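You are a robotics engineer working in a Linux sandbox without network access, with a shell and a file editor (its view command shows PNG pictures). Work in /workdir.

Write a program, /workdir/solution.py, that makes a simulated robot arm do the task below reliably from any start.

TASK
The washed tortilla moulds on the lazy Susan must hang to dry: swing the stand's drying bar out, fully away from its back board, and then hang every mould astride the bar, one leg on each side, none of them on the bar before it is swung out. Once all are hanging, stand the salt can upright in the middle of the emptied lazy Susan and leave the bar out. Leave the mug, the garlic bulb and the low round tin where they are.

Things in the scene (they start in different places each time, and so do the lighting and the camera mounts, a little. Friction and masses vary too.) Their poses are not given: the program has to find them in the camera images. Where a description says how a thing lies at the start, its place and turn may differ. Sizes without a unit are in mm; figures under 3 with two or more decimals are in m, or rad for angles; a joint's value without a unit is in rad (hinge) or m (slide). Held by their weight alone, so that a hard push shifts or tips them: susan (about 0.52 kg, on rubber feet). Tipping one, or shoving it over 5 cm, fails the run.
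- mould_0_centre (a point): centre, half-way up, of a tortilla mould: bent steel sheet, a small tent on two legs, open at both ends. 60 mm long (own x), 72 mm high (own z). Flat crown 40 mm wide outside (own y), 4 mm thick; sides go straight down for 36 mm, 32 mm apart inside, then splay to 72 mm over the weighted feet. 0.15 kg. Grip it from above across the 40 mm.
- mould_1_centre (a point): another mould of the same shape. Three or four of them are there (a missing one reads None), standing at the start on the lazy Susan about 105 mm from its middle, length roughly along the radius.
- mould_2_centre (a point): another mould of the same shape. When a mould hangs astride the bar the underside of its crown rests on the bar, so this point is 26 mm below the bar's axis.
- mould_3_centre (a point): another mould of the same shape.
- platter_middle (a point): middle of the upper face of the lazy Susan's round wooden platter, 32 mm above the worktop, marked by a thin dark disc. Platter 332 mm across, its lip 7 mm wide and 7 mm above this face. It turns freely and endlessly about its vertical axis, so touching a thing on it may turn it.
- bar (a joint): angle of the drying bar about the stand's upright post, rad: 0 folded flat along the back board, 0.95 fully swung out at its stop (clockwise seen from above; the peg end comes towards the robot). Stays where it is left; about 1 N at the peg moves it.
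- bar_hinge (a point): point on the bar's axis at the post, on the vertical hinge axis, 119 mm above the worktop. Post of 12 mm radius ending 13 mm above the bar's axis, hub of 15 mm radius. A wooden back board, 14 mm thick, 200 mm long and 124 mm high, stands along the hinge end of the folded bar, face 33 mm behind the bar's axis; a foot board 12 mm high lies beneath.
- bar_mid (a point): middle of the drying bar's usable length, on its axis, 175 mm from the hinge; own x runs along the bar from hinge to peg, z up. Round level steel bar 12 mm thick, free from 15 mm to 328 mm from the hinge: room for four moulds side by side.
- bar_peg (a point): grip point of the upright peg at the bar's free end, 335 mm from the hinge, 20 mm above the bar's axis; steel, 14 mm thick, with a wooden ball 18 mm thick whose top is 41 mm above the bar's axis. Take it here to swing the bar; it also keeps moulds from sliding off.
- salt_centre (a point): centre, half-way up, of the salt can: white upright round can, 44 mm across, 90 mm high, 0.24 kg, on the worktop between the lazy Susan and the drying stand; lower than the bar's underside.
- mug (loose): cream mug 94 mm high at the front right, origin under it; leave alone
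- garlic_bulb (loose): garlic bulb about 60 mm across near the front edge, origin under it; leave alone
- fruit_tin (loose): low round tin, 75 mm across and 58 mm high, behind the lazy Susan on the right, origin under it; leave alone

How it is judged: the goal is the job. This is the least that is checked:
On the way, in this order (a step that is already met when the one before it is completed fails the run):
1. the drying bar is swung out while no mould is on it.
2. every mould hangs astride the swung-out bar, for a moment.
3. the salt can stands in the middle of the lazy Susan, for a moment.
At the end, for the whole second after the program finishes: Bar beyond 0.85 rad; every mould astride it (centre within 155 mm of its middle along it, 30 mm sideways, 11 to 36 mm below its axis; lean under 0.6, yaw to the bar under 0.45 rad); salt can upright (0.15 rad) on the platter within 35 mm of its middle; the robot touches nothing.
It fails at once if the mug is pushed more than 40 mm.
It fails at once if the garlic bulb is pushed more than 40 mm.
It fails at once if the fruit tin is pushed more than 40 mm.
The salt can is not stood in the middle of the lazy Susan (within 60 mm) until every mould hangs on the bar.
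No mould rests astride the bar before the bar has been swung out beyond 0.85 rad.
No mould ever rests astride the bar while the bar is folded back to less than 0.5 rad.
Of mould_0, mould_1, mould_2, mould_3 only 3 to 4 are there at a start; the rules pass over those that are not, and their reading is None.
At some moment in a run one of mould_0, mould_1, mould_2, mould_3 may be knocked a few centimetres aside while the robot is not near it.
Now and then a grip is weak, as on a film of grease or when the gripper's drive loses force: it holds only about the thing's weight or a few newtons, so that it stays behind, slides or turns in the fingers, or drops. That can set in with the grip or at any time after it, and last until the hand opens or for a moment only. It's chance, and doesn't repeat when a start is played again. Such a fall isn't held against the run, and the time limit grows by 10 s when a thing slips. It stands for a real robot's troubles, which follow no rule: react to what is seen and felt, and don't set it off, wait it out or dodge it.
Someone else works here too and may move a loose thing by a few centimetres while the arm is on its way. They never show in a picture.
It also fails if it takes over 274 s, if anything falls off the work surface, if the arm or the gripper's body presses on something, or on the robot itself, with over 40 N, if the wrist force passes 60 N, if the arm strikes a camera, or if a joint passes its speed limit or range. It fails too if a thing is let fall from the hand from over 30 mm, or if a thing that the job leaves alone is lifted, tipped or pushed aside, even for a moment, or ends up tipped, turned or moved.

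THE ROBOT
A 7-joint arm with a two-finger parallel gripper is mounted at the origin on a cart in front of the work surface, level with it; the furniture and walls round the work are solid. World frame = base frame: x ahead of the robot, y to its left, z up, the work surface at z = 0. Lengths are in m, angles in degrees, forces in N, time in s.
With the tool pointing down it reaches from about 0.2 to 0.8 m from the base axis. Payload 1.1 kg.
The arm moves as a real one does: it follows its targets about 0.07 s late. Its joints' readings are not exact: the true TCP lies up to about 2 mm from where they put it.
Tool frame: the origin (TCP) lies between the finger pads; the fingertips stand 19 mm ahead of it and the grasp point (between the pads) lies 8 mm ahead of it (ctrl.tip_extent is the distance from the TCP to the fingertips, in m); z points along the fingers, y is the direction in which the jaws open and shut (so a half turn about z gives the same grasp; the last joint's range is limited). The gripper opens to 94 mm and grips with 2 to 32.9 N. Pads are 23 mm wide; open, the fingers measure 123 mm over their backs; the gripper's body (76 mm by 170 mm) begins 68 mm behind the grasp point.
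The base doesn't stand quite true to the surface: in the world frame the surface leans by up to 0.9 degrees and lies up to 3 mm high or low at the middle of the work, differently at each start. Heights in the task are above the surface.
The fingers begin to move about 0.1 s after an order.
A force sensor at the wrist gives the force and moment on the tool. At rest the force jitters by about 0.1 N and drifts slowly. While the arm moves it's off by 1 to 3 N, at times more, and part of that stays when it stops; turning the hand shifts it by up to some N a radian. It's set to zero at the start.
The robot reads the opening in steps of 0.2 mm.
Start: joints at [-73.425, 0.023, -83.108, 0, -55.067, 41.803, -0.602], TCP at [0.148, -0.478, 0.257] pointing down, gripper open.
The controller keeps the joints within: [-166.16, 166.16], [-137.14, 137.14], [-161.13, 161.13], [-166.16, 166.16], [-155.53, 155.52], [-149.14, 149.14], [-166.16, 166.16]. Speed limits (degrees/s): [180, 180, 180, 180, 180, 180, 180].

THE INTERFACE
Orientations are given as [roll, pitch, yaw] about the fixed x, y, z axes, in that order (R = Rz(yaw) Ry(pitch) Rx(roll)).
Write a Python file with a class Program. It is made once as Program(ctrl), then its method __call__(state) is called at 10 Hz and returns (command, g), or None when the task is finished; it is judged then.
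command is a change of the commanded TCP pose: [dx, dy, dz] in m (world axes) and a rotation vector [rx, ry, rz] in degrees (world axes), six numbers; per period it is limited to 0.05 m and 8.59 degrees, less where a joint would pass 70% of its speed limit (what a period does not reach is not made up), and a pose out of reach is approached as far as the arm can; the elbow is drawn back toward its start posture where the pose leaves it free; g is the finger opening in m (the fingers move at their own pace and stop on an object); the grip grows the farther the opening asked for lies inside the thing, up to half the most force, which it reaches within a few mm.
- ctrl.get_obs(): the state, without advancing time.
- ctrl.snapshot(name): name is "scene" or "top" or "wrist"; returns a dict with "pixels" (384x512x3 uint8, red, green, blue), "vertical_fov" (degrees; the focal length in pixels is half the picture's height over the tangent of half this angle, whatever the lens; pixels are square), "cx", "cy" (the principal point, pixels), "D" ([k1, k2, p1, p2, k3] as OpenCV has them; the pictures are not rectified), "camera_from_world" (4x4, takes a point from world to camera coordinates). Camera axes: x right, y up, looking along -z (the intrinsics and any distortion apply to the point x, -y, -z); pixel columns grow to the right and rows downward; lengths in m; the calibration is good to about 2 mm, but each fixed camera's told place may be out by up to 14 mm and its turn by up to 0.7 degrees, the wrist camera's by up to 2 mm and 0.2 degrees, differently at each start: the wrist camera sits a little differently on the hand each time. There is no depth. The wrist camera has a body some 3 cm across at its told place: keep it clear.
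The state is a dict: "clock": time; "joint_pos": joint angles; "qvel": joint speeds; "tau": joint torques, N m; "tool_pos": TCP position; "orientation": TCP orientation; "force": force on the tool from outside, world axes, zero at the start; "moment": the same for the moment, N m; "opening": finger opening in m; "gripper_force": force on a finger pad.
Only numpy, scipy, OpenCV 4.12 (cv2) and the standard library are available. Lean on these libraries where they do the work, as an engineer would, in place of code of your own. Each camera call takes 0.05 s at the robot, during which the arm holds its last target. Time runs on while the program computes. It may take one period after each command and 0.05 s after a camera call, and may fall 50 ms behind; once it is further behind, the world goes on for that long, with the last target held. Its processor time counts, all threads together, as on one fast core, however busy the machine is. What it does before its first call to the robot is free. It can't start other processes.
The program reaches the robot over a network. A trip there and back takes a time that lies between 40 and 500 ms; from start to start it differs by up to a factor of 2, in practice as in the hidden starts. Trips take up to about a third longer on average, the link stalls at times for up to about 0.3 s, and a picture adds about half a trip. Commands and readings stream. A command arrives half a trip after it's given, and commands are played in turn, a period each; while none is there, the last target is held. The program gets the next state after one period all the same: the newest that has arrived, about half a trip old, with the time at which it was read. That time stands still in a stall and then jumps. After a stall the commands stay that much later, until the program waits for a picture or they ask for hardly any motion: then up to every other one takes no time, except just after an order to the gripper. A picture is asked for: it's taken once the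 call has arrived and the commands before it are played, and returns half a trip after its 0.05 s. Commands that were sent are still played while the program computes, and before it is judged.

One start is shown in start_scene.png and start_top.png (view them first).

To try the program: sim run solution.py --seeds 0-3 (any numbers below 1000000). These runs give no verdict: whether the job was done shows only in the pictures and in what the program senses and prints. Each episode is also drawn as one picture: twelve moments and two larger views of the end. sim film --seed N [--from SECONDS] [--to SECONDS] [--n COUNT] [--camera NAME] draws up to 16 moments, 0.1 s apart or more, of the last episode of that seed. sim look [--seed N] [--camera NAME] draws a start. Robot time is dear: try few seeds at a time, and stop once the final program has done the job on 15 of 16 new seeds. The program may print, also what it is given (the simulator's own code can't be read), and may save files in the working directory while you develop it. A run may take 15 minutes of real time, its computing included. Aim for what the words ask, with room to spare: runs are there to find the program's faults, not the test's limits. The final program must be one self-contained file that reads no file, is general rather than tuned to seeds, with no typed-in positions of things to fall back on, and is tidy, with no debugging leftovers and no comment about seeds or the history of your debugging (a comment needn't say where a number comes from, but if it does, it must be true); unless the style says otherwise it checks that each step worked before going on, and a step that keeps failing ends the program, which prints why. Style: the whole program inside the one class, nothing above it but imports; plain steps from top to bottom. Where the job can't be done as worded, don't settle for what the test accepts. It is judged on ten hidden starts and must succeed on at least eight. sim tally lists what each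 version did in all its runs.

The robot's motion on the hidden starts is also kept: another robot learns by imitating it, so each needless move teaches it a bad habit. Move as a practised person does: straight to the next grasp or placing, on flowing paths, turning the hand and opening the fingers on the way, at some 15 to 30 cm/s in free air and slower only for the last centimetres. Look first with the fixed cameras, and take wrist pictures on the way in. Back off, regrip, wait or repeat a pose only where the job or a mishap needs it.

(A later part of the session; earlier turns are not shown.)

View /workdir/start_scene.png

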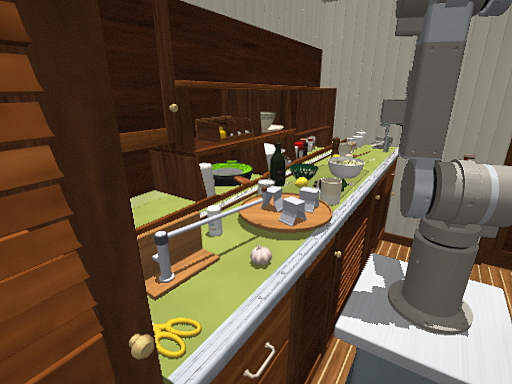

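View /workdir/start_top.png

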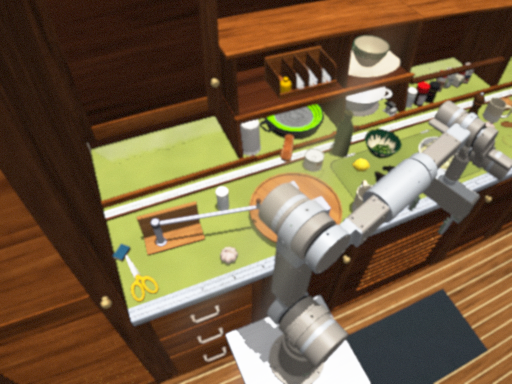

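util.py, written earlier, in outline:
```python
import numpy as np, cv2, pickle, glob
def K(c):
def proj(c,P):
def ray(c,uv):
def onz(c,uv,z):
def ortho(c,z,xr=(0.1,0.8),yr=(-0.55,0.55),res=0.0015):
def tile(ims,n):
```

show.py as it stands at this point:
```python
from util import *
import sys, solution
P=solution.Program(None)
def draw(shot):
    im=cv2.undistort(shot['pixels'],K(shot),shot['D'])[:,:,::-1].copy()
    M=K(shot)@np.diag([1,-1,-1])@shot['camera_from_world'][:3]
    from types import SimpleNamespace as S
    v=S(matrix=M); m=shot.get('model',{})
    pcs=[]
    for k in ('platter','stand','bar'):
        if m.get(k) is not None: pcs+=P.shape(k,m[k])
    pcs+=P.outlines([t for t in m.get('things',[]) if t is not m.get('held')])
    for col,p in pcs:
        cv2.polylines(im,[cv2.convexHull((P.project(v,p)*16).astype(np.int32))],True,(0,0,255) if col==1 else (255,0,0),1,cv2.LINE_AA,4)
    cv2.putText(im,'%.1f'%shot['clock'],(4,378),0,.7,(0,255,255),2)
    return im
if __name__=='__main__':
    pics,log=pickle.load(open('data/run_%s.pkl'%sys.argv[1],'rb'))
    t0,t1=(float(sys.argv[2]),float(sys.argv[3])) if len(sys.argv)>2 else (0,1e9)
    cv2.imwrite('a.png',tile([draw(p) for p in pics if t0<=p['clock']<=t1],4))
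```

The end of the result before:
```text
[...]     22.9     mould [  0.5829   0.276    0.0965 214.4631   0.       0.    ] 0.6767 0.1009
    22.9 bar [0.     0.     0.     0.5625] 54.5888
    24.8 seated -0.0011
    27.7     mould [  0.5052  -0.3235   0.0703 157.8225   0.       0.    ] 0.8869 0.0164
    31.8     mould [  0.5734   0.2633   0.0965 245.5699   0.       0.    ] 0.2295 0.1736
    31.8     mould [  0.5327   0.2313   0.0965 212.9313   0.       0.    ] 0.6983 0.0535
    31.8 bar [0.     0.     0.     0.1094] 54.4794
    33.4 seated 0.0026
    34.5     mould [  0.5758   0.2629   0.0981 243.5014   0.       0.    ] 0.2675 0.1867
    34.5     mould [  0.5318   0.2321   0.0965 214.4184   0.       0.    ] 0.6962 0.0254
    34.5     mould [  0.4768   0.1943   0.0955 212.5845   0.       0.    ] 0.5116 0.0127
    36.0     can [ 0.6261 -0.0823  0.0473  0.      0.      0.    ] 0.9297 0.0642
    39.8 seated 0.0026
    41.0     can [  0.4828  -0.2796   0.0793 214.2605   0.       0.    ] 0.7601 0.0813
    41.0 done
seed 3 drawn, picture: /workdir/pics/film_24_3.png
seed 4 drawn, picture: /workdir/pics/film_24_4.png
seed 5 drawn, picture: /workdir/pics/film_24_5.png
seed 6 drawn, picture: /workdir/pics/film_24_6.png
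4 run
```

```bash
cd /workdir; python3 - <<'E'
from util import *
import show
ims=[]
for s,ts in ((6,(3.5,22.9,31.8,34.5,36.0,41.0)),(4,(21.4,42.1,45.2,50.5)),(3,(36.6,41.2))):
    pics,log=pickle.load(open('data/run_%d.pkl'%s,'rb'))
    for t in ts:
        p=min((p for p in pics if p['name']=='wrist'),key=lambda p:abs(p['clock']-t))
        im=cv2.undistort(p['pixels'],K(p),p['D']).astype(np.float32)+3
        r,g,b=cv2.split(im); grey=(b>0.7*np.maximum(r,g))&(r>.6*b)
        ims+=[show.draw(p)[:240],np.where(grey[...,None],im[...,::-1].clip(0,255),[0,90,0]).astype(np.uint8)[:240]]
cv2.imwrite('a.png',tile(ims,4))
E
```

View /workdir/a.png

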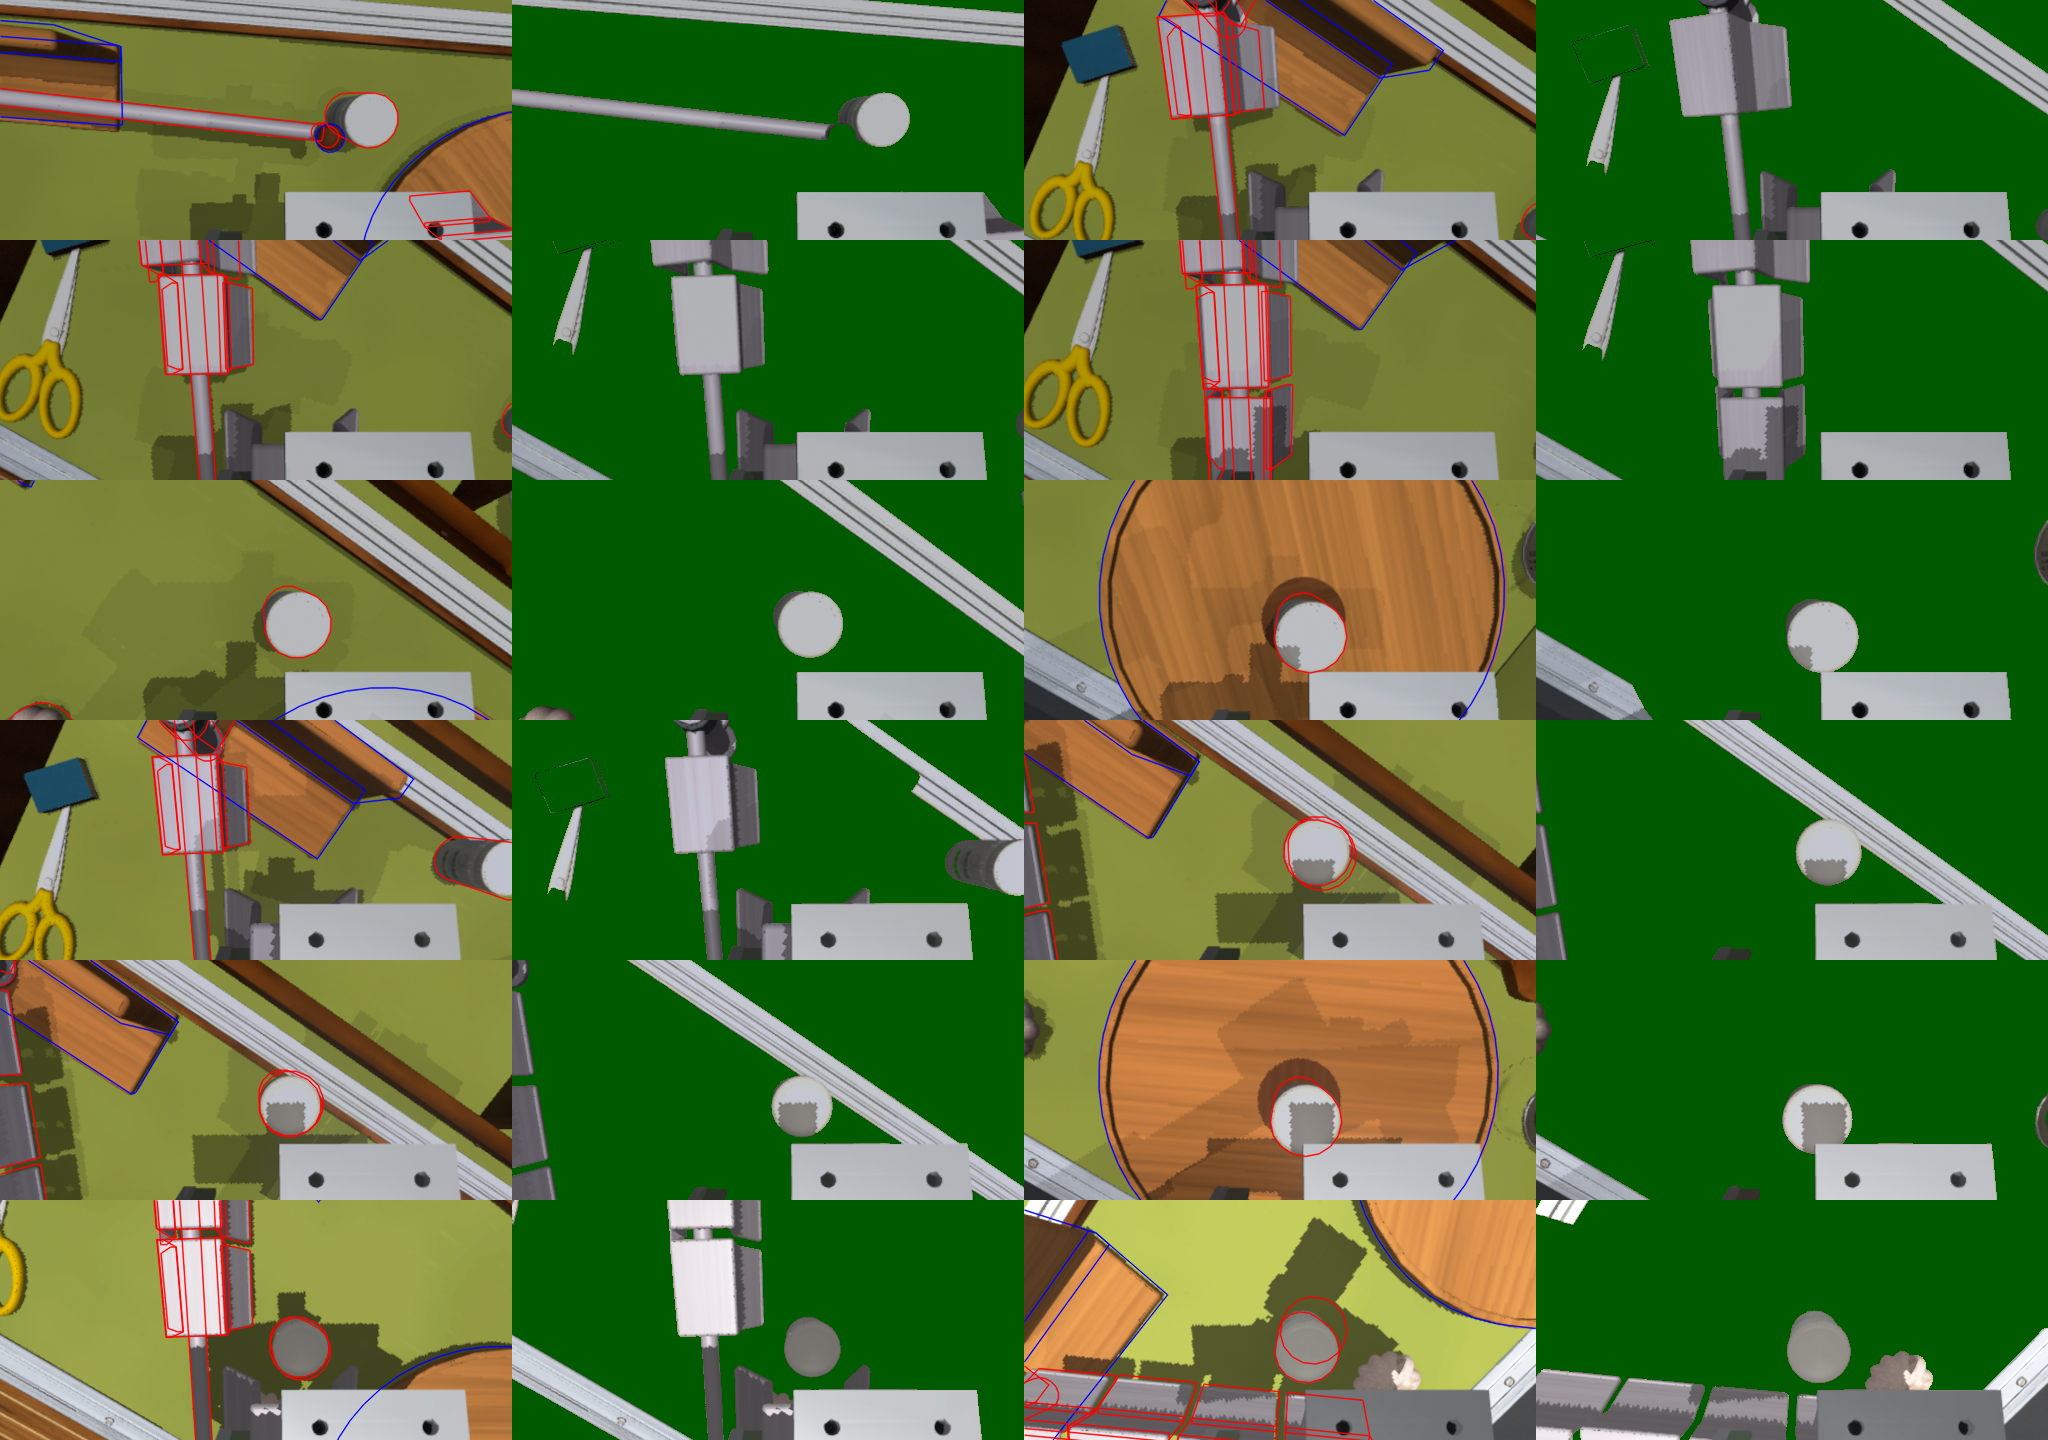

